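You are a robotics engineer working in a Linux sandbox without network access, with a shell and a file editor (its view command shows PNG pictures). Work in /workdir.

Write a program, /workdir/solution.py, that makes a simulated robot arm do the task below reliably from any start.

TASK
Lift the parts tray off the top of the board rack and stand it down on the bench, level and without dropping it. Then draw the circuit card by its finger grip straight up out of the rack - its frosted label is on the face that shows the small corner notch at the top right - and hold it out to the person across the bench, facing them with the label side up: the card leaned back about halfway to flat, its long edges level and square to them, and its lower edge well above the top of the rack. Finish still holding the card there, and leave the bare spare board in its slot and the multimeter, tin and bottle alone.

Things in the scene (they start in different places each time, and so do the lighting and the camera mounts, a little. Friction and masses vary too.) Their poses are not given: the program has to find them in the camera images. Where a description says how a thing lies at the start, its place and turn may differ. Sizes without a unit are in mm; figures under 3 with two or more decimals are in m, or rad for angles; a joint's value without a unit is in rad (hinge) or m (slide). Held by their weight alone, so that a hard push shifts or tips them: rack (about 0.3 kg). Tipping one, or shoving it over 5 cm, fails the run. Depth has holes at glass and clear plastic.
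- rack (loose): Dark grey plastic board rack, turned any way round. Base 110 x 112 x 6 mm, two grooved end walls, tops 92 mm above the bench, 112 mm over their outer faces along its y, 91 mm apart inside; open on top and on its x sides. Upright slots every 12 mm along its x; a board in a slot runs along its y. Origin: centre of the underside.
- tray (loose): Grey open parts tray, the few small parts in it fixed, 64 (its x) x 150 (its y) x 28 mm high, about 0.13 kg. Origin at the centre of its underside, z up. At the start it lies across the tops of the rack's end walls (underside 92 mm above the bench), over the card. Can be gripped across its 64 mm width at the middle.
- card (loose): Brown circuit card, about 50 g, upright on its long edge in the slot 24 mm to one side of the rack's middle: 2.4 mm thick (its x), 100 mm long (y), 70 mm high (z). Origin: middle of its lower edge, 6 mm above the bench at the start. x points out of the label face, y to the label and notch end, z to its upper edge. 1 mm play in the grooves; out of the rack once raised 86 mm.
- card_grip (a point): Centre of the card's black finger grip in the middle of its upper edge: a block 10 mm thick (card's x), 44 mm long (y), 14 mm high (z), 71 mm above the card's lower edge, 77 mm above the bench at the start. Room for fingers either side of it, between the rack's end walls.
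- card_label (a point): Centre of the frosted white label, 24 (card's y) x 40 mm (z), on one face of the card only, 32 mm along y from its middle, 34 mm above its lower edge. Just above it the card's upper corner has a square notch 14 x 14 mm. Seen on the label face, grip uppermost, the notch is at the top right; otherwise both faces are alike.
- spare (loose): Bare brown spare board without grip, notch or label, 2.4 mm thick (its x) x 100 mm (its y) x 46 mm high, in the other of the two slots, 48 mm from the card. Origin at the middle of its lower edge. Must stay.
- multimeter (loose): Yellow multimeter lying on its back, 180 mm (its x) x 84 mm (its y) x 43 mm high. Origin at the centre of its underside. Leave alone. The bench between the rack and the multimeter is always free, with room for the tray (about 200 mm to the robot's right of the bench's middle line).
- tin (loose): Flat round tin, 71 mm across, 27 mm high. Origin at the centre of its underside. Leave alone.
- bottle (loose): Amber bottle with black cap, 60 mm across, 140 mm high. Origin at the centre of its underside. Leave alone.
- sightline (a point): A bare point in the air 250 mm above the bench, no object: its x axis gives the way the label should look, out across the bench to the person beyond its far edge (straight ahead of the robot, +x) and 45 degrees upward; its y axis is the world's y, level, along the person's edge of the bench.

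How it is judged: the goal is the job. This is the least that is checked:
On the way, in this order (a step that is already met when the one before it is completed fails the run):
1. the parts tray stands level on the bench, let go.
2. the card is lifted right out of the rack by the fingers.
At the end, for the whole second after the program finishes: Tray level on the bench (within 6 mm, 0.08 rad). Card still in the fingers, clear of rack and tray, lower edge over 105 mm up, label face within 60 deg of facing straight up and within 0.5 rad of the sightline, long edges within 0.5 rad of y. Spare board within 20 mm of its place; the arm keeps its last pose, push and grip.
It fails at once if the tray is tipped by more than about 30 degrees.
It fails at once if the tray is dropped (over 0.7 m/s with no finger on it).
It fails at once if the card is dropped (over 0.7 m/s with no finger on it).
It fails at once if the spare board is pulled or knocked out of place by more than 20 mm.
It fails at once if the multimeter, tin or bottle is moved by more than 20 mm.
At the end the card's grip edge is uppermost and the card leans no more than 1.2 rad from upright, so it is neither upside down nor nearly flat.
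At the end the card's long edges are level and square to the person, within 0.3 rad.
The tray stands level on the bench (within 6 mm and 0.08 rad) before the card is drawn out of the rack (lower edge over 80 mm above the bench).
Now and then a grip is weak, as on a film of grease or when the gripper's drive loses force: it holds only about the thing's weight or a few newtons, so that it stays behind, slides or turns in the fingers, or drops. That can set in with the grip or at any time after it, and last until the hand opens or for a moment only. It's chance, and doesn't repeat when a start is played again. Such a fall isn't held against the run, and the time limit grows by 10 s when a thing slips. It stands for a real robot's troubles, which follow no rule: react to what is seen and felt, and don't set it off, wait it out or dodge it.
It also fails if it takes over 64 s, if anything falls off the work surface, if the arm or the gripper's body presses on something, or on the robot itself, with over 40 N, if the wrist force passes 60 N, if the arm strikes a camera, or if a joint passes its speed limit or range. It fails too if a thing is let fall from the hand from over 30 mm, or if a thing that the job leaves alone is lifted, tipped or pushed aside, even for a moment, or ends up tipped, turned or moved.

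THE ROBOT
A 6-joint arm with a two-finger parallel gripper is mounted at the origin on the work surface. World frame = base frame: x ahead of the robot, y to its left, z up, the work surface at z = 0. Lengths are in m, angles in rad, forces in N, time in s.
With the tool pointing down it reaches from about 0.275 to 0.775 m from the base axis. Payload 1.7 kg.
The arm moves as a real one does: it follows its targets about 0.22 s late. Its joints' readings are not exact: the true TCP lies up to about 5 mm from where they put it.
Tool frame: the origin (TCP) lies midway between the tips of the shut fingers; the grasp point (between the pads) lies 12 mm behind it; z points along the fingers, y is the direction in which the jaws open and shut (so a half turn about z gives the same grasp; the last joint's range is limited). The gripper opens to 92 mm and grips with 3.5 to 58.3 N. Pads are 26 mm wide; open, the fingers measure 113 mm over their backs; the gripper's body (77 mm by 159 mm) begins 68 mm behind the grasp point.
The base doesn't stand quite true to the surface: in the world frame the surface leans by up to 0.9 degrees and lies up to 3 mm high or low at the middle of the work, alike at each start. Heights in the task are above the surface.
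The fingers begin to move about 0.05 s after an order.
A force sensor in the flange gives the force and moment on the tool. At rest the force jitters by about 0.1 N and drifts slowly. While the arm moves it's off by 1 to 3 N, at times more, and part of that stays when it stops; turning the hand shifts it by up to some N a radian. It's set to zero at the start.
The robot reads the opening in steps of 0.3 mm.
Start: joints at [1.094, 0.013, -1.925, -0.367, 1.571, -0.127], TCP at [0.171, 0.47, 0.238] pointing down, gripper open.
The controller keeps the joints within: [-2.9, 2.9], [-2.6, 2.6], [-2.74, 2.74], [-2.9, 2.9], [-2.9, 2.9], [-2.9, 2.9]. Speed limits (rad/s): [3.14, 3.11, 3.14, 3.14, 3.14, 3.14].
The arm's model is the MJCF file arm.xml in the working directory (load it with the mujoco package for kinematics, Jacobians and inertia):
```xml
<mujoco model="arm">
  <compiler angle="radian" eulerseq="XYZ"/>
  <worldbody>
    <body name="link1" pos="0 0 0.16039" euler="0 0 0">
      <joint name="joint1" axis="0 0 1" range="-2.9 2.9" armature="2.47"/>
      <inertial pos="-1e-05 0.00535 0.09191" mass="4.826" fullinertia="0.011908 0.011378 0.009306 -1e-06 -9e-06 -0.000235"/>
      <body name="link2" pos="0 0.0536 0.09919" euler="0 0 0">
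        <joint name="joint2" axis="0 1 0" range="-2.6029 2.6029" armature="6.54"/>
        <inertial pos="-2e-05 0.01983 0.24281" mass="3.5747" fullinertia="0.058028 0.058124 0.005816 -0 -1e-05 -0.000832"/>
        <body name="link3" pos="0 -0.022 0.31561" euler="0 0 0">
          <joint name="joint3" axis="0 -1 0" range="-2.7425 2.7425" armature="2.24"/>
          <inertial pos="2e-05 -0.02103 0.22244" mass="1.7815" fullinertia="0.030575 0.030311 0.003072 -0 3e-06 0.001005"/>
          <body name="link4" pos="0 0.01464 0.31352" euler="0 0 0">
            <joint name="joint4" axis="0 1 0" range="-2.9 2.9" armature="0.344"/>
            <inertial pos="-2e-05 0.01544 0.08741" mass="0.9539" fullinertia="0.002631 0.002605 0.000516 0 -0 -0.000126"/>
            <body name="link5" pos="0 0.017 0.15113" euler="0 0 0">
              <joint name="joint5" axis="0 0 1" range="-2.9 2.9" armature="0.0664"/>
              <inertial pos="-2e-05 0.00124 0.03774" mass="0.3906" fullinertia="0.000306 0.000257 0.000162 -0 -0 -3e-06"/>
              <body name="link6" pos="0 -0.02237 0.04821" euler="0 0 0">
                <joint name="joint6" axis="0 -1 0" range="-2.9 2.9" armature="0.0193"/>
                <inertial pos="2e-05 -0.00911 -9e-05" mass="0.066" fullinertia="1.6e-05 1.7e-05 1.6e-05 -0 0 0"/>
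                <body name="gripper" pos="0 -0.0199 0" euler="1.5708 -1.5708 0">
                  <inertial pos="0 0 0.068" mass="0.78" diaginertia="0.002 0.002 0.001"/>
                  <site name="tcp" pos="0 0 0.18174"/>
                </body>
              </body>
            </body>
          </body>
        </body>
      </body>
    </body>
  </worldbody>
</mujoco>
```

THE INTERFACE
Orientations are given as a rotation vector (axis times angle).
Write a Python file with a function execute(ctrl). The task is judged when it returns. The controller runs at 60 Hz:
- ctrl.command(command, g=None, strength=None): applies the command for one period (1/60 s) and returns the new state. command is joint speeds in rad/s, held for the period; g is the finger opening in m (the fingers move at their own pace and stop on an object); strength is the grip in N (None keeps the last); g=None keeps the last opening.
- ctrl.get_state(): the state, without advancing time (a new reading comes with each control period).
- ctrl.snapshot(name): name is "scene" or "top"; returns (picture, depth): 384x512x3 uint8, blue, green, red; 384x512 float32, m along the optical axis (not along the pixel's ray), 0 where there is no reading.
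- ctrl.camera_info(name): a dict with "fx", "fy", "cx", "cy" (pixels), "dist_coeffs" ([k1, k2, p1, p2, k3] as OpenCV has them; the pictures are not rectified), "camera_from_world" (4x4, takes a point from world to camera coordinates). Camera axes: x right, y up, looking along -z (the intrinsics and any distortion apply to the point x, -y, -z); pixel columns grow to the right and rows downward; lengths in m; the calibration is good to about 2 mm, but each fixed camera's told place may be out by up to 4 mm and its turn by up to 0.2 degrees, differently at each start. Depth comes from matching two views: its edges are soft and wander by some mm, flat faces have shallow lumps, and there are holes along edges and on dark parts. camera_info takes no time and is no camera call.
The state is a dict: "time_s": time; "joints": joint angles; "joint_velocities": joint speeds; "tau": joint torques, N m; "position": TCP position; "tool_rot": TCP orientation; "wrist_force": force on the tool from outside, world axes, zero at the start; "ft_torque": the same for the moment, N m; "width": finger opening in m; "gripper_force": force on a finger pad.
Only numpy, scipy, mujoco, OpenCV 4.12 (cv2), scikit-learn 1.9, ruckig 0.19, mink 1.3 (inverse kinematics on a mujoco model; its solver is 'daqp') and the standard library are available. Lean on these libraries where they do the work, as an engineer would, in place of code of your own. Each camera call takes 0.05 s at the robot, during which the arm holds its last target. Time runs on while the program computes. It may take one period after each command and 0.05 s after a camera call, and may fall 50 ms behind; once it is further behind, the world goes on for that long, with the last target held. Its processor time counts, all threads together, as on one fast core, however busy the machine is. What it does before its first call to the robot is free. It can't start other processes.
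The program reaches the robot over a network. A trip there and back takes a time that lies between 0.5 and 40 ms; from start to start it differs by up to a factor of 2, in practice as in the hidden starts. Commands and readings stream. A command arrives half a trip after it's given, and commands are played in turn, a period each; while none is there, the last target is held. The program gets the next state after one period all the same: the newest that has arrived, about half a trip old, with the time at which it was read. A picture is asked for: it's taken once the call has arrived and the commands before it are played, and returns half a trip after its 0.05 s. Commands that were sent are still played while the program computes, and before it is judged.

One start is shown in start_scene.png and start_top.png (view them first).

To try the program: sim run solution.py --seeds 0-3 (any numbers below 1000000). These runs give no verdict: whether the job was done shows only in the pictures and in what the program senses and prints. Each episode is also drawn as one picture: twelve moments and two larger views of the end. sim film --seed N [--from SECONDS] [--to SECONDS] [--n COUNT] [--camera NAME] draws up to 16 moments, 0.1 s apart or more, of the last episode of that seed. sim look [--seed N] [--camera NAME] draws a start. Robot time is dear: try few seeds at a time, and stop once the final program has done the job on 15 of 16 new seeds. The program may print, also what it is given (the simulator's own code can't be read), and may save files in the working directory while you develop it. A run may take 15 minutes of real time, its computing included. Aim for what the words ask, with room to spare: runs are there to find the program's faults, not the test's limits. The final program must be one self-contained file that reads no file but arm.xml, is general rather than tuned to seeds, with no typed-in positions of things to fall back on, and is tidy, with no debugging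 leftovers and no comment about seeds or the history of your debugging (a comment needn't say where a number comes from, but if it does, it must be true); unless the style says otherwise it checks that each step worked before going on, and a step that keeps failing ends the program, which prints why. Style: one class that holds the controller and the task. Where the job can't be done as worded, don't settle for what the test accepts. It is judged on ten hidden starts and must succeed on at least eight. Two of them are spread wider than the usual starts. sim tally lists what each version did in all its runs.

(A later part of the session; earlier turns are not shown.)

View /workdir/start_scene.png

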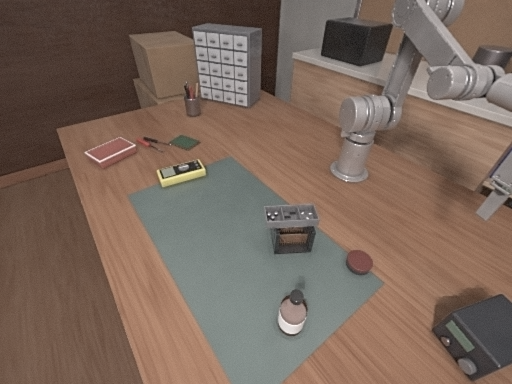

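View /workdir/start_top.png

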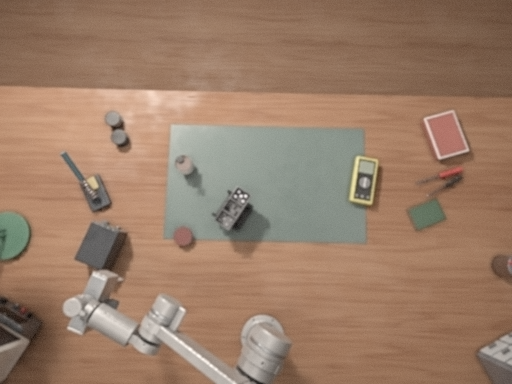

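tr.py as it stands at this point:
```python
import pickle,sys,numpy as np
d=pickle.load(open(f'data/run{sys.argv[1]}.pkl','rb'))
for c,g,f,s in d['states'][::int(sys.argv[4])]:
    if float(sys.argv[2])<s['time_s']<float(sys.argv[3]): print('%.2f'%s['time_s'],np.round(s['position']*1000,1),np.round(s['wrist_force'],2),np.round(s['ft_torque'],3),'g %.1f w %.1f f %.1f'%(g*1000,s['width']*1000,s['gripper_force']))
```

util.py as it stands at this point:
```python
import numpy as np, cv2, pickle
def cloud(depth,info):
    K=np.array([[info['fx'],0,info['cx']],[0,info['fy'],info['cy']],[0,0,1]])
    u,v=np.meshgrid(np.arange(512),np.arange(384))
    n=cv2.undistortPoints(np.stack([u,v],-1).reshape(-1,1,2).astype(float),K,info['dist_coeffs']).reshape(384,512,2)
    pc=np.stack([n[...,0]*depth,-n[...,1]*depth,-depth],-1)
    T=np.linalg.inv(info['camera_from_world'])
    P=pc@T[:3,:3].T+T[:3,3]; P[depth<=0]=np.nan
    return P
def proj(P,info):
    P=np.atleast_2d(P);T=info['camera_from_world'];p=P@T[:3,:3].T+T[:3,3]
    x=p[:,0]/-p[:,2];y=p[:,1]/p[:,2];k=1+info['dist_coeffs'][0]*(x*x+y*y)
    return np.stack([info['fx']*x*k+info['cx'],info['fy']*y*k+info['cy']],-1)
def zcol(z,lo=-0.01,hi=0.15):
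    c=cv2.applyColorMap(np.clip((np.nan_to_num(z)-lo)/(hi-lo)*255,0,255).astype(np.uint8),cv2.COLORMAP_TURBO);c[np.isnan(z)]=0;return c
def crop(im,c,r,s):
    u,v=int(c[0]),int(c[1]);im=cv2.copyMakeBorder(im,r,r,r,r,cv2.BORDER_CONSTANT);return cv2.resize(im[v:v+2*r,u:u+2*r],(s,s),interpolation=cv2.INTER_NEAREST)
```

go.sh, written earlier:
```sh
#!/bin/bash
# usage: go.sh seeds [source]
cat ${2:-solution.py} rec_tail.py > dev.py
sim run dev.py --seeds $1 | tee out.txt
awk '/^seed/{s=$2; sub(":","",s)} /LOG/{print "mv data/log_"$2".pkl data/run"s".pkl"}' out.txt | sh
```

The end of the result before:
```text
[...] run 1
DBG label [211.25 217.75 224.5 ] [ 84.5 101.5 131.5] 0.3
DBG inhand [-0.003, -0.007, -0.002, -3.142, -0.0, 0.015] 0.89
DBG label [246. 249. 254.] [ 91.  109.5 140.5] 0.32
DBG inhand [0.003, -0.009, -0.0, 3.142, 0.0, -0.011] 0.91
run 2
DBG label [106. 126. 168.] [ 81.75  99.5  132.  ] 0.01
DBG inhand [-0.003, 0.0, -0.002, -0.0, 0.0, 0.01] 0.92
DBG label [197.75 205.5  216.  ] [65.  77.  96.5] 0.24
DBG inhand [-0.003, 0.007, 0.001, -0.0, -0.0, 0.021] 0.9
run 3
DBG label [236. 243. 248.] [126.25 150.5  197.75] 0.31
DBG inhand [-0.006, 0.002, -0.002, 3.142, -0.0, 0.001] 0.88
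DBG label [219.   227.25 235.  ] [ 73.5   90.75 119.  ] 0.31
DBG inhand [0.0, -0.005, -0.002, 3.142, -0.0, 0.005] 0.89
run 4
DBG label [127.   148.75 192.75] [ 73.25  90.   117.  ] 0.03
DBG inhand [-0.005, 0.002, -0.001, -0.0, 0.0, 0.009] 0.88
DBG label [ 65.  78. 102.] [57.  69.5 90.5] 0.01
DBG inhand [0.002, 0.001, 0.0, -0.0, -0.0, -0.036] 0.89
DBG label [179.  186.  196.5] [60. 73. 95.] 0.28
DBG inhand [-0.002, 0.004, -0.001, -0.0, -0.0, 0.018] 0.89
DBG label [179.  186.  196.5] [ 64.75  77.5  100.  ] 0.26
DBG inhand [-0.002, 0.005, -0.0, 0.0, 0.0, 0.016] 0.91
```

```bash
cd /workdir; ./go.sh 5-16 | grep -v -e "DBG label" -e drawn -e LOG -e printed -e "DBG card" -e "DBG tray"
```

```text
seed 5: ran (29.78 s, 0.47 s of it while the program computed)
  peaks (forces smoothed over 0.04 s; joint_speed as a share of its limit): {'wrist_N': 4.82, 'joint_speed': 0.47}
    DBG gripped 6.4583 [ 0.56 -0.02  0.05] 0.06396 29.957099854946136
    DBG touch 12.8417 [ 0.5    -0.2     0.0219 -1.5708  0.      0.    ]
    DBG stands [ 0.5026 -0.1985 -0.0018  1.5806 -0.     -0.0025] 0.97
     15.4 s  the tray stands on the bench
    DBG rack [ 0.5458  0.0753  0.     -1.6009 -0.      0.    ] [np.float64(7.84), np.float64(5.07)] 0.91
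    DBG centre 0.77 0.002168
    DBG gripped 22.3417 [ 0.29  0.59 -0.23] 0.009984 29.99997317790985
    DBG inhand [-0.003, 0.0, -0.002, -0.0, -0.0, 0.015] 0.9
    DBG inhand [0.0, 0.001, -0.003, 0.001, -0.0, -0.017] 0.88
     28.4 s  the card is held out, label up
seed 6: ran (29.27 s, 0.46 s of it while the program computed)
  peaks (forces smoothed over 0.04 s; joint_speed as a share of its limit): {'wrist_N': 2.55, 'joint_speed': 0.52}
    DBG gripped 6.4083 [ 0.08  0.2  -0.03] 0.06396 29.998933374881744
    DBG touch 12.825 [ 0.5    -0.2     0.0218 -1.5708  0.      0.    ]
    DBG stands [ 0.5015 -0.1944 -0.0024  1.5548 -0.     -0.0262] 0.94
     15.2 s  the tray stands on the bench
    DBG rack [ 0.5248  0.0696  0.     -0.3963 -0.      0.    ] [np.float64(6.64), np.float64(5.21)] 0.58
    DBG gripped 21.5 [-0.17  0.11  0.12] 0.009984 29.99991148710251
    DBG inhand [-0.007, -0.003, -0.002, 0.0, 0.0, 0.008] 0.86
    DBG inhand [0.001, 0.002, -0.004, 0.001, 0.0, 0.013] 0.89
     27.9 s  the card is held out, label up
seed 7: ran (29.12 s, 0.47 s of it while the program computed)
  peaks (forces smoothed over 0.04 s; joint_speed as a share of its limit): {'wrist_N': 5.05, 'joint_speed': 0.47}
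    DBG gripped 6.425 [ 0.04 -0.24  0.06] 0.06396 29.998472034931183
    DBG touch 12.8917 [ 0.5    -0.2     0.022  -1.5708  0.      0.    ]
    DBG stands [ 0.5001 -0.199  -0.0028  1.56   -0.     -0.0073] 0.95
     15.3 s  the tray stands on the bench
    DBG rack [ 0.5869  0.0883  0.      1.17   -0.      0.    ] [np.float64(4.82), np.float64(8.58)] 0.91
    DBG gripped 21.6417 [ 0.06 -0.34  0.07] 0.009984 11.163289994001389
    DBG inhand [-0.001, 0.001, -0.002, 0.0, -0.0, -0.002] 0.9
    DBG inhand [-0.002, 0.001, -0.001, 0.0, 0.0, 0.055] 0.91
     27.7 s  the card is held out, label up
seed 8: ran (28.95 s, 0.42 s of it while the program computed)
  peaks (forces smoothed over 0.04 s; joint_speed as a share of its limit): {'wrist_N': 4.58, 'joint_speed': 0.52}
    DBG gripped 6.3667 [ 0.22 -0.08  0.27] 0.06396 29.917868077754974
    DBG touch 12.8333 [ 0.5    -0.2     0.0218 -1.5708  0.      0.    ]
    DBG stands [ 5.0180e-01 -2.0010e-01 -9.0000e-04  1.5836e+00 -0.0000e+00  1.8000e-03] 0.96
     15.3 s  the tray stands on the bench
    DBG rack [ 0.4733  0.0778  0.      1.5377 -0.      0.    ] [np.float64(5.13), np.float64(7.65)] 0.92
    DBG gripped 21.6167 [-0.15 -0.31 -0.72] 0.009984 29.998978972434998
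    DBG inhand [-0.002, -0.001, -0.001, 3.142, -0.0, -0.008] 0.92
    DBG inhand [-0.0, -0.0, -0.002, -3.141, -0.0, 0.035] 0.92
     27.6 s  the card is held out, label up
seed 9: ran (29.24 s, 0.38 s of it while the program computed)
  peaks (forces smoothed over 0.04 s; joint_speed as a share of its limit): {'wrist_N': 5.21, 'joint_speed': 0.47}
    DBG gripped 6.5667 [-0.14 -0.   -0.3 ] 0.06396 29.990999400615692
    DBG touch 12.75 [ 0.5    -0.2     0.0227 -1.5708  0.      0.    ]
    DBG stands [ 0.4984 -0.1966 -0.0021  1.5757 -0.      0.0045] 0.94
     15.2 s  the tray stands on the bench
    DBG rack [ 0.6376 -0.0252  0.      1.2574 -0.      0.    ] [np.float64(5.65), np.float64(9.66)] 0.9
    DBG centre 0.71 0.006223999999999999
    DBG gripped 22.25 [-0.29  0.79 -1.11] 0.009984 29.999735355377197
    DBG inhand [-0.003, -0.006, -0.001, 3.142, -0.0, 0.001] 0.9
    DBG inhand [0.004, -0.005, 0.002, -3.141, -0.0, 0.023] 0.92
     27.9 s  the card is held out, label up
seed 10: ran (29.69 s, 0.36 s of it while the program computed)
  peaks (forces smoothed over 0.04 s; joint_speed as a share of its limit): {'wrist_N': 5.77, 'joint_speed': 0.72}
    DBG gripped 6.5917 [-0.    0.07 -0.18] 0.06396 29.993248879909515
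    DBG touch 12.725 [ 0.492  -0.244   0.0227 -1.5708  0.      0.    ]
    DBG stands [ 0.4991 -0.2377 -0.0032  1.5647 -0.     -0.0193] 0.93
     15.4 s  the tray stands on the bench
    DBG rack [ 0.5197 -0.0449  0.      0.4885 -0.      0.    ] [np.float64(6.17), np.float64(9.24)] 0.88
    DBG centre 0.85 0.005287999999999999
    DBG gripped 22.225 [ 0.12  0.03 -0.88] 0.009984 29.80098456144333
    DBG inhand [-0.006, 0.002, -0.002, 0.0, -0.0, 0.003] 0.89
    DBG inhand [0.0, 0.008, -0.003, -0.001, 0.0, 0.016] 0.88
     28.3 s  the card is held out, label up
seed 11: ran (40.25 s, 0.6 s of it while the program computed)
  peaks (forces smoothed over 0.04 s; joint_speed as a share of its limit): {'wrist_N': 5.31, 'joint_speed': 0.71}
    DBG gripped 6.6333 [0.33 0.09 0.14] 0.06396 9.615872204303741
      9.0 s  the tray is not where it was meant to go; looking for it
    DBG stands [ 0.4647 -0.0062  0.0847  0.1491 -0.     -0.1013] 0.5
    DBG gripped 17.0583 [ 0.07 -0.05  0.36] 0.06396 29.999152421951294
    DBG touch 23.4083 [ 0.5    -0.2     0.0223 -1.5708  0.      0.    ]
    DBG stands [ 0.5007 -0.1999 -0.002   1.5733 -0.     -0.0027] 0.94
     26.1 s  the tray stands on the bench
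    DBG rack [ 4.7320e-01  2.8000e-03  0.0000e+00 -2.9874e+00 -0.0000e+00  0.0000e+00] [np.float64(7.96), np.float64(5.51)] 0.9
    DBG gripped 32.4667 [-0.16  0.   -0.32] 0.009984 30.00005543231964
    DBG inhand [-0.001, -0.001, -0.002, -0.0, -0.0, -0.0] 0.88
    DBG inhand [-0.003, 0.001, -0.001, -0.001, 0.0, 0.007] 0.91
     38.8 s  the card is held out, label up
seed 12: ran (30.99 s, 0.38 s of it while the program computed)
  peaks (forces smoothed over 0.04 s; joint_speed as a share of its limit): {'wrist_N': 5.6, 'joint_speed': 0.5}
    DBG centre 0.71 0.009319999999999995
    DBG gripped 7.05 [ 1.02 -0.33 -0.69] 0.06396 29.995770156383514
    DBG touch 13.5333 [ 0.5    -0.2     0.0221 -1.5708  0.      0.    ]
    DBG stands [ 0.5034 -0.1958 -0.0023  1.5604 -0.     -0.0139] 0.96
     16.0 s  the tray stands on the bench
    DBG rack [ 0.4351  0.0844  0.      1.2023 -0.      0.    ] [np.float64(4.93), np.float64(8.31)] 0.96
    DBG centre 1.07 0.007159999999999998
    DBG gripped 23.1667 [-0.12 -0.36 -0.69] 0.009984 29.999717473983765
    DBG inhand [-0.005, -0.001, -0.002, -0.0, 0.0, -0.011] 0.87
    DBG inhand [-0.001, 0.004, -0.002, 0.0, 0.0, -0.004] 0.93
     29.6 s  the card is held out, label up
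seed 13: ran (29.52 s, 0.41 s of it while the program computed)
  peaks (forces smoothed over 0.04 s; joint_speed as a share of its limit): {'wrist_N': 5.14, 'joint_speed': 0.47}
    DBG gripped 6.4083 [0.08 0.21 0.29] 0.06396 29.995062053203583
    DBG touch 12.7583 [ 0.5    -0.2     0.022  -1.5708  0.      0.    ]
    DBG stands [ 0.4991 -0.1952 -0.0023  1.5721 -0.     -0.0095] 0.96
     15.2 s  the tray stands on the bench
    DBG rack [ 0.578   0.0465  0.      1.6528 -0.      0.    ] [np.float64(4.69), np.float64(7.48)] 0.91
    DBG centre 1.04 0.0049759999999999995
    DBG gripped 22.0417 [0.11 0.21 0.04] 0.009984 29.99980866909027
    DBG inhand [-0.004, -0.002, -0.003, -0.0, -0.0, -0.051] 0.92
    DBG inhand [-0.002, -0.0, -0.004, 0.001, 0.0, 0.048] 0.91
     28.2 s  the card is held out, label up
seed 14: ran (29.68 s, 0.31 s of it while the program computed)
  peaks (forces smoothed over 0.04 s; joint_speed as a share of its limit): {'wrist_N': 4.08, 'joint_speed': 0.52}
    DBG gripped 6.2417 [ 0.19 -0.36 -0.58] 0.06396 29.998587369918823
    DBG touch 12.875 [ 0.5    -0.2     0.0228 -1.5708  0.      0.    ]
    DBG stands [ 0.4985 -0.1985 -0.002   1.5743 -0.      0.0137] 0.97
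     15.3 s  the tray stands on the bench
    DBG rack [ 0.6231  0.1679  0.      2.2862 -0.      0.    ] [np.float64(4.91), np.float64(6.15)] 0.74
    DBG centre 0.86 0.008408
    DBG gripped 22.4583 [ 0.23  0.36 -0.38] 0.009984 29.999390244483948
    DBG inhand [-0.003, -0.003, -0.001, 3.142, 0.0, 0.005] 0.9
    DBG inhand [0.001, -0.004, 0.001, -3.14, 0.0, -0.002] 0.9
     28.3 s  the card is held out, label up
seed 15: ran (29.23 s, 0.32 s of it while the program computed)
  peaks (forces smoothed over 0.04 s; joint_speed as a share of its limit): {'wrist_N': 4.34, 'joint_speed': 0.52}
    DBG gripped 6.225 [ 0.5  -0.08 -0.01] 0.06396 29.997257888317108
    DBG touch 12.625 [ 0.5    -0.2     0.0233 -1.5708  0.      0.    ]
    DBG stands [ 0.4942 -0.1971 -0.0016  1.5713 -0.      0.0089] 0.95
     15.0 s  the tray stands on the bench
    DBG rack [ 0.4856  0.1141  0.      3.1188 -0.      0.    ] [np.float64(7.44), np.float64(4.89)] 0.95
    DBG gripped 21.4667 [ 0.37  0.05 -0.8 ] 0.009984 29.992135763168335
    DBG inhand [-0.002, -0.007, -0.002, 3.142, -0.0, -0.005] 0.9
    DBG inhand [0.004, -0.005, -0.0, -3.141, 0.0, 0.019] 0.91
     27.9 s  the card is held out, label up
seed 16: ran (30.07 s, 0.35 s of it while the program computed)
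  peaks (forces smoothed over 0.04 s; joint_speed as a share of its limit): {'wrist_N': 4.12, 'joint_speed': 0.64}
    DBG gripped 6.5417 [0.05 0.07 0.35] 0.06396 29.982121288776398
    DBG touch 12.775 [ 0.5    -0.2     0.0222 -1.5708  0.      0.    ]
    DBG stands [ 5.0030e-01 -1.9250e-01 -8.0000e-04  1.5679e+00 -0.0000e+00  7.0000e-04] 0.93
     15.2 s  the tray stands on the bench
    DBG rack [ 0.6087 -0.0075  0.      2.4092 -0.      0.    ] [np.float64(5.7), np.float64(7.28)] 0.61
    DBG centre 0.88 0.002168
    DBG gripped 22.025 [-0.62  0.16 -0.62] 0.009984 29.99854177236557
    DBG inhand [-0.005, -0.008, -0.002, 0.0, 0.0, -0.001] 0.87
    DBG inhand [-0.001, 0.001, -0.001, 0.001, -0.0, 0.02] 0.93
     28.7 s  the card is held out, label up
12 run
```

```bash
cd /workdir; python3 tr.py 11 6.1 8.2 3; echo; python3 tr.py 7 21.1 28 10; cat > gf.py <<'E'
import pickle,sys,numpy as np
for i in sys.argv[1:]:
    d=pickle.load(open(f'data/run{i}.pkl','rb'))
    t=[(s['time_s'],s['gripper_force']) for c,g,f,s in d['states'] if f>10 and g<s['width']-.006 and s['gripper_force']<.8*f]
    print(i,len(t),[(round(a,1),round(b)) for a,b in t[::8]][:14])
E
python3 gf.py $(seq 1 16)
cat > v3.py <<'E'
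from util import *
import sys
rows=[]
for i,c in ((6,(.525,.07,.05)),(14,(.623,.168,.05)),(16,(.609,-.007,.05))):
    d=pickle.load(open(f'data/run{i}.pkl','rb'));r=[]
    k=max(x[1] for x in d['shots'] if x[0]=='top')
    for n in('scene','top'):
        im,dp=[x[3] for x in d['shots'] if x[0]==n and x[1]==k][-1];u=proj(c,d['info'][n])[0]
        r+=[crop(im,u,36,360),crop(zcol(cloud(dp,d['info'][n])[...,2],-.01,.1),u,36,360)]
    rows.append(np.hstack(r))
cv2.imwrite('a.png',np.vstack(rows))
E
python3 v3.py
```

View /workdir/a.png

```text
6.13 [474.3   9.8 103.5] [-0.7   4.56  0.82] [-0.044  0.003  0.003] g 66.2 w 68.6 f 0.0
6.18 [474.4   9.8 103.5] [-0.07  4.27  0.21] [-0.025 -0.052  0.014] g 64.9 w 67.4 f 0.1
6.23 [474.3   9.8 103.5] [-0.1   4.02  0.63] [-0.021 -0.054  0.02 ] g 63.7 w 66.1 f 0.1
6.28 [474.4   9.8 103.5] [-0.09  4.2   0.42] [-0.035 -0.044  0.007] g 62.4 w 64.9 f 0.1
6.33 [474.3   9.8 103.5] [-0.45  4.14  0.79] [-0.047  0.036  0.019] g 61.2 w 64.0 f 3.5
6.38 [474.3   9.8 103.5] [-0.7   4.47  0.97] [-0.04   0.031  0.033] g 59.9 w 64.0 f 3.5
6.43 [474.3   9.8 103.5] [-0.43  4.41  0.69] [-0.05   0.028  0.003] g 44.0 w 64.0 f 30.0
6.48 [474.4   9.8 103.5] [-0.5   4.45  0.74] [-0.047  0.026 -0.004] g 44.0 w 64.0 f 30.0
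6.53 [474.4   9.8 103.5] [-0.24  4.1   0.54] [-0.051  0.02   0.04 ] g 44.0 w 64.0 f 14.5
6.58 [474.4   9.8 103.5] [-0.49  4.13  0.58] [-0.052 -0.022  0.023] g 44.0 w 64.0 f 10.0
6.63 [474.4   9.8 103.5] [0.16 4.38 0.86] [-0.049 -0.034  0.027] g 44.0 w 64.0 f 9.6
6.68 [474.4   9.8 103.5] [-0.06  4.46  0.59] [-0.063 -0.01   0.037] g 44.0 w 64.0 f 9.6
6.73 [474.4   9.8 103.5] [-0.05  4.65  0.61] [-0.06  -0.024  0.033] g 44.0 w 64.0 f 9.6
6.78 [474.4   9.8 103.5] [-0.33  4.42  0.46] [-0.07  -0.021  0.027] g 44.0 w 64.0 f 9.6
6.83 [474.4   9.8 103.5] [-0.37  4.37  0.83] [-0.051 -0.037  0.038] g 44.0 w 64.0 f 9.6
6.88 [474.2   9.8 103.4] [0.44 4.02 2.09] [-0.051 -0.104  0.025] g 44.0 w 64.0 f 9.6
6.93 [473.2   9.9 103.3] [1.09 4.19 0.86] [-0.038 -0.164  0.02 ] g 44.0 w 64.0 f 9.6
6.98 [471.9  10.  104.1] [ 0.48  4.24 -1.25] [-0.042  0.003  0.017] g 44.0 w 64.0 f 9.6
7.03 [471.5  10.1 106.8] [-0.5   4.75 -1.24] [-0.03   0.042  0.022] g 44.0 w 64.0 f 9.6
7.08 [472.1  10.  111.1] [-0.68  4.57 -0.91] [-0.026  0.021  0.024] g 44.0 w 64.0 f 9.6
7.13 [473.1   9.9 116. ] [-1.06  4.59 -0.79] [-0.043  0.031  0.014] g 44.0 w 64.0 f 9.6
7.18 [474.    9.8 120.5] [-1.95  4.15 -0.45] [-0.031  0.029  0.006] g 44.0 w 63.6 f 9.5
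7.23 [474.8   9.7 124.3] [-0.45  4.31  0.19] [-0.035 -0.002  0.023] g 44.0 w 51.8 f 0.0
7.28 [475.1   9.7 126.6] [-0.08  4.78  0.65] [-0.039  0.006  0.014] g 44.0 w 46.8 f 0.0
7.33 [474.9   9.7 127.5] [-0.68  4.15 -0.01] [-0.036 -0.     0.02 ] g 44.0 w 44.9 f 0.0
7.38 [474.6   9.8 127.7] [-0.41  4.13 -0.24] [-0.033  0.007  0.017] g 44.0 w 44.3 f 0.0
7.43 [474.2   9.8 127.7] [-0.45  4.13 -0.2 ] [-0.039 -0.001  0.008] g 44.0 w 44.0 f 0.0
7.48 [474.    9.8 127.6] [-0.55  4.29 -0.23] [-0.046  0.001  0.034] g 44.0 w 44.0 f 0.0
7.53 [474.    9.8 127.6] [-0.18  4.14  0.07] [-0.037 -0.008  0.01 ] g 44.0 w 44.0 f 0.0
7.58 [474.    9.8 127.8] [-0.63  4.19 -0.  ] [-0.046  0.025  0.023] g 92.0 w 44.0 f 0.0
7.63 [474.    9.8 127.9] [-0.67  4.23  0.38] [-0.033  0.009  0.015] g 92.0 w 48.4 f 0.0
7.68 [474.1   9.8 128. ] [-0.2   3.91  0.02] [-0.036 -0.001  0.009] g 92.0 w 58.7 f 0.0
7.73 [474.1   9.8 128.2] [-0.17  4.17 -0.14] [-0.04   0.008  0.014] g 92.0 w 70.8 f 0.0
7.78 [474.2   9.8 128.3] [-0.16  4.27  0.01] [-0.032  0.011  0.025] g 92.0 w 83.0 f 0.0
7.83 [474.2   9.8 128.3] [-0.13  4.19  0.09] [-0.051  0.023  0.022] g 92.0 w 88.9 f 0.0
7.88 [474.2   9.8 128.3] [-0.14  4.17 -0.08] [-0.044  0.031  0.023] g 92.0 w 90.8 f 0.0
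7.93 [474.2   9.8 128.4] [-0.39  4.02 -0.1 ] [-0.027  0.015  0.024] g 92.0 w 91.4 f 0.0
7.98 [474.2   9.8 128.4] [-0.41  4.1  -0.24] [-0.043 -0.     0.009] g 92.0 w 91.7 f 0.0
8.03 [474.2   9.8 128.4] [-0.64  4.19 -0.26] [-0.03   0.01   0.015] g 92.0 w 92.0 f 0.0
8.08 [474.2   9.8 128.5] [-0.2   4.09 -0.09] [-0.032 -0.007  0.014] g 92.0 w 92.0 f 0.0
8.13 [474.1   9.8 128.6] [ 0.07  3.82 -0.53] [-0.037  0.009  0.006] g 92.0 w 92.0 f 0.0
8.18 [473.9   9.9 129.1] [-0.12  4.25 -0.4 ] [-0.028  0.007  0.016] g 92.0 w 92.0 f 0.0

21.12 [596.2 111.2  67.5] [-1.17 -4.09  0.28] [-0.113  0.019 -0.048] g 12.5 w 15.0 f 0.0
21.29 [596.2 111.1  67.5] [-1.82 -4.86  0.8 ] [-0.306  0.104 -0.035] g 8.3 w 10.9 f 0.5
21.46 [596.2 111.1  67.5] [-1.36 -4.12 -0.12] [-0.119  0.02  -0.041] g 0.0 w 10.0 f 30.0
21.62 [596.2 111.1  67.5] [-1.77 -4.15 -0.02] [-0.242  0.084 -0.003] g 0.0 w 10.0 f 11.2
21.79 [596.2 111.1  67.5] [-1.45 -4.55  0.24] [-0.222  0.068 -0.024] g 0.0 w 10.0 f 11.1
21.96 [595.3 111.1  67.6] [-1.48 -4.14 -1.08] [-0.124  0.011 -0.036] g 0.0 w 10.0 f 11.1
22.12 [594.2 111.   77.5] [-1.39 -4.67 -1.81] [-0.105  0.061 -0.048] g 0.0 w 10.0 f 11.1
22.29 [596.  111.1  93.4] [-1.13 -5.45 -0.71] [-0.101  0.033 -0.051] g 0.0 w 10.0 f 11.1
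22.46 [596.1 111.1 106.8] [-1.51 -4.88 -1.37] [-0.104  0.042 -0.05 ] g 0.0 w 10.0 f 11.1
22.62 [596.1 111.2 120.2] [-1.37 -4.   -0.53] [-0.091  0.05  -0.044] g 0.0 w 10.0 f 11.1
22.79 [596.1 111.2 133.6] [-1.11 -3.58 -0.7 ] [-0.117  0.045 -0.051] g 0.0 w 10.0 f 11.1
22.96 [596.  111.2 146.9] [-1.9  -3.92 -0.79] [-0.096  0.065 -0.062] g 0.0 w 10.0 f 11.1
23.12 [596.  111.2 160.3] [-1.83 -3.92 -0.8 ] [-0.096  0.045 -0.052] g 0.0 w 10.0 f 11.1
23.29 [596.1 111.2 173.2] [-1.98 -4.69 -1.18] [-0.117  0.03  -0.051] g 0.0 w 10.0 f 11.1
23.46 [596.1 111.3 179.4] [-1.91 -3.8  -1.09] [-0.107  0.047 -0.029] g 0.0 w 10.0 f 11.1
23.62 [595.5 111.8 179.7] [-1.37 -3.79 -1.44] [-0.118  0.034 -0.04 ] g 0.0 w 10.0 f 11.1
23.79 [595.6 111.9 180.2] [-1.52 -3.95 -1.44] [-0.103  0.046 -0.058] g 0.0 w 10.0 f 11.1
23.96 [597.3 109.1 182. ] [-1.88 -2.83 -1.54] [-0.035  0.077 -0.043] g 0.0 w 10.0 f 11.1
24.12 [606.9  85.8 186.1] [-1.72 -4.06 -0.87] [-0.034  0.059 -0.047] g 0.0 w 10.0 f 11.1
24.29 [623.4  44.  188.5] [-0.51 -3.38  1.19] [-0.078  0.031 -0.041] g 0.0 w 10.0 f 11.1
24.46 [643.4  -6.7 191.8] [-1.84 -5.41 -0.41] [-0.12   0.016 -0.053] g 0.0 w 10.0 f 11.1
24.62 [659.9 -50.6 194.4] [-2.36 -4.21  0.08] [-0.144  0.02  -0.023] g 0.0 w 10.0 f 11.1
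24.79 [668.8 -75.6 195.3] [-0.62 -4.58 -0.21] [-0.146 -0.014 -0.032] g 0.0 w 10.0 f 11.1
24.96 [670.6 -83.2 193.8] [-0.63 -3.79 -0.07] [-0.1    0.023 -0.028] g 0.0 w 10.0 f 11.1
25.12 [671.1 -85.1 193.2] [-1.41 -3.86 -0.37] [-0.088  0.005 -0.035] g 0.0 w 10.0 f 11.1
25.41 [671.3 -86.2 192.8] [-1.1  -3.71  0.09] [-0.081 -0.003 -0.053] g 0.0 w 10.0 f 11.1
25.57 [671.3 -86.4 192.8] [-1.25 -3.43  0.57] [-0.062  0.004 -0.044] g 0.0 w 10.0 f 11.1
25.74 [670.8 -90.3 194. ] [-0.93 -3.89 -0.1 ] [-0.082  0.015 -0.042] g 0.0 w 10.0 f 11.1
25.91 [671.2 -91.7 196. ] [-0.33 -3.25 -1.09] [-0.029 -0.01  -0.037] g 0.0 w 10.0 f 11.1
26.07 [672.2 -92.4 201.2] [-0.55 -2.92 -1.17] [ 0.062  0.027 -0.032] g 0.0 w 10.0 f 11.1
26.24 [673.6 -93.  208. ] [-0.43 -1.79 -1.13] [ 0.144  0.078 -0.008] g 0.0 w 10.0 f 11.1
26.41 [675.4 -93.4 214.7] [-1.23 -0.3   0.24] [0.19  0.167 0.004] g 0.0 w 10.0 f 11.1
26.57 [677.3 -91.2 222.7] [ 0.96  0.19 -1.18] [0.254 0.274 0.017] g 0.0 w 10.0 f 11.1
26.74 [679.4 -89.  232.6] [-1.48  0.6   0.16] [0.227 0.374 0.01 ] g 0.0 w 10.0 f 11.1
26.91 [680.3 -88.3 238.4] [-1.66  1.05 -0.07] [0.154 0.502 0.02 ] g 0.0 w 10.0 f 11.1
27.07 [680.5 -88.2 243.6] [-2.41  0.31 -0.01] [0.066 0.567 0.029] g 0.0 w 10.0 f 11.1
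27.24 [680.3 -88.1 247.1] [-2.37  0.22 -0.34] [0.021 0.599 0.015] g 0.0 w 10.0 f 11.1
27.41 [679.8 -87.2 249. ] [-2.6   0.36 -0.04] [0.027 0.62  0.03 ] g 0.0 w 10.0 f 11.1
27.57 [679.4 -86.8 249.1] [-2.96  0.55 -0.63] [0.011 0.606 0.028] g 0.0 w 10.0 f 11.1
1 17 [(16.0, 0), (16.2, 0), (16.3, 0)]
2 17 [(17.2, 0), (17.3, 0), (17.4, 0)]
3 17 [(16.2, 0), (16.3, 0), (16.5, 0)]
4 39 [(6.5, 22), (6.6, 8), (6.8, 8), (15.2, 0), (15.3, 0)]
5 17 [(16.2, 0), (16.3, 0), (16.4, 0)]
6 17 [(16.0, 0), (16.1, 0), (16.2, 0)]
7 376 [(16.0, 0), (16.2, 0), (16.3, 0), (21.6, 11), (21.8, 11), (21.9, 11), (22.0, 11), (22.2, 11), (22.3, 11), (22.4, 11), (22.6, 11), (22.7, 11), (22.8, 11), (23.0, 11)]
8 17 [(15.9, 0), (16.1, 0), (16.2, 0)]
9 17 [(15.9, 0), (16.0, 0), (16.1, 0)]
10 17 [(16.0, 0), (16.2, 0), (16.3, 0)]
11 61 [(6.5, 22), (6.7, 10), (6.8, 10), (6.9, 10), (7.0, 10), (7.2, 9), (26.8, 0), (27.0, 0)]
12 290 [(16.6, 0), (16.8, 0), (16.9, 0), (25.0, 5), (25.1, 5), (25.2, 5), (25.4, 5), (25.5, 5), (25.6, 5), (25.8, 5), (25.9, 5), (26.0, 5), (26.2, 5), (26.3, 5)]
13 36 [(13.2, 22), (13.3, 8), (16.0, 0), (16.2, 0), (26.8, 3)]
14 17 [(15.9, 0), (16.1, 0), (16.2, 0)]
15 17 [(15.7, 0), (15.8, 0), (16.0, 0)]
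16 17 [(15.8, 0), (16.0, 0), (16.1, 0)]
```

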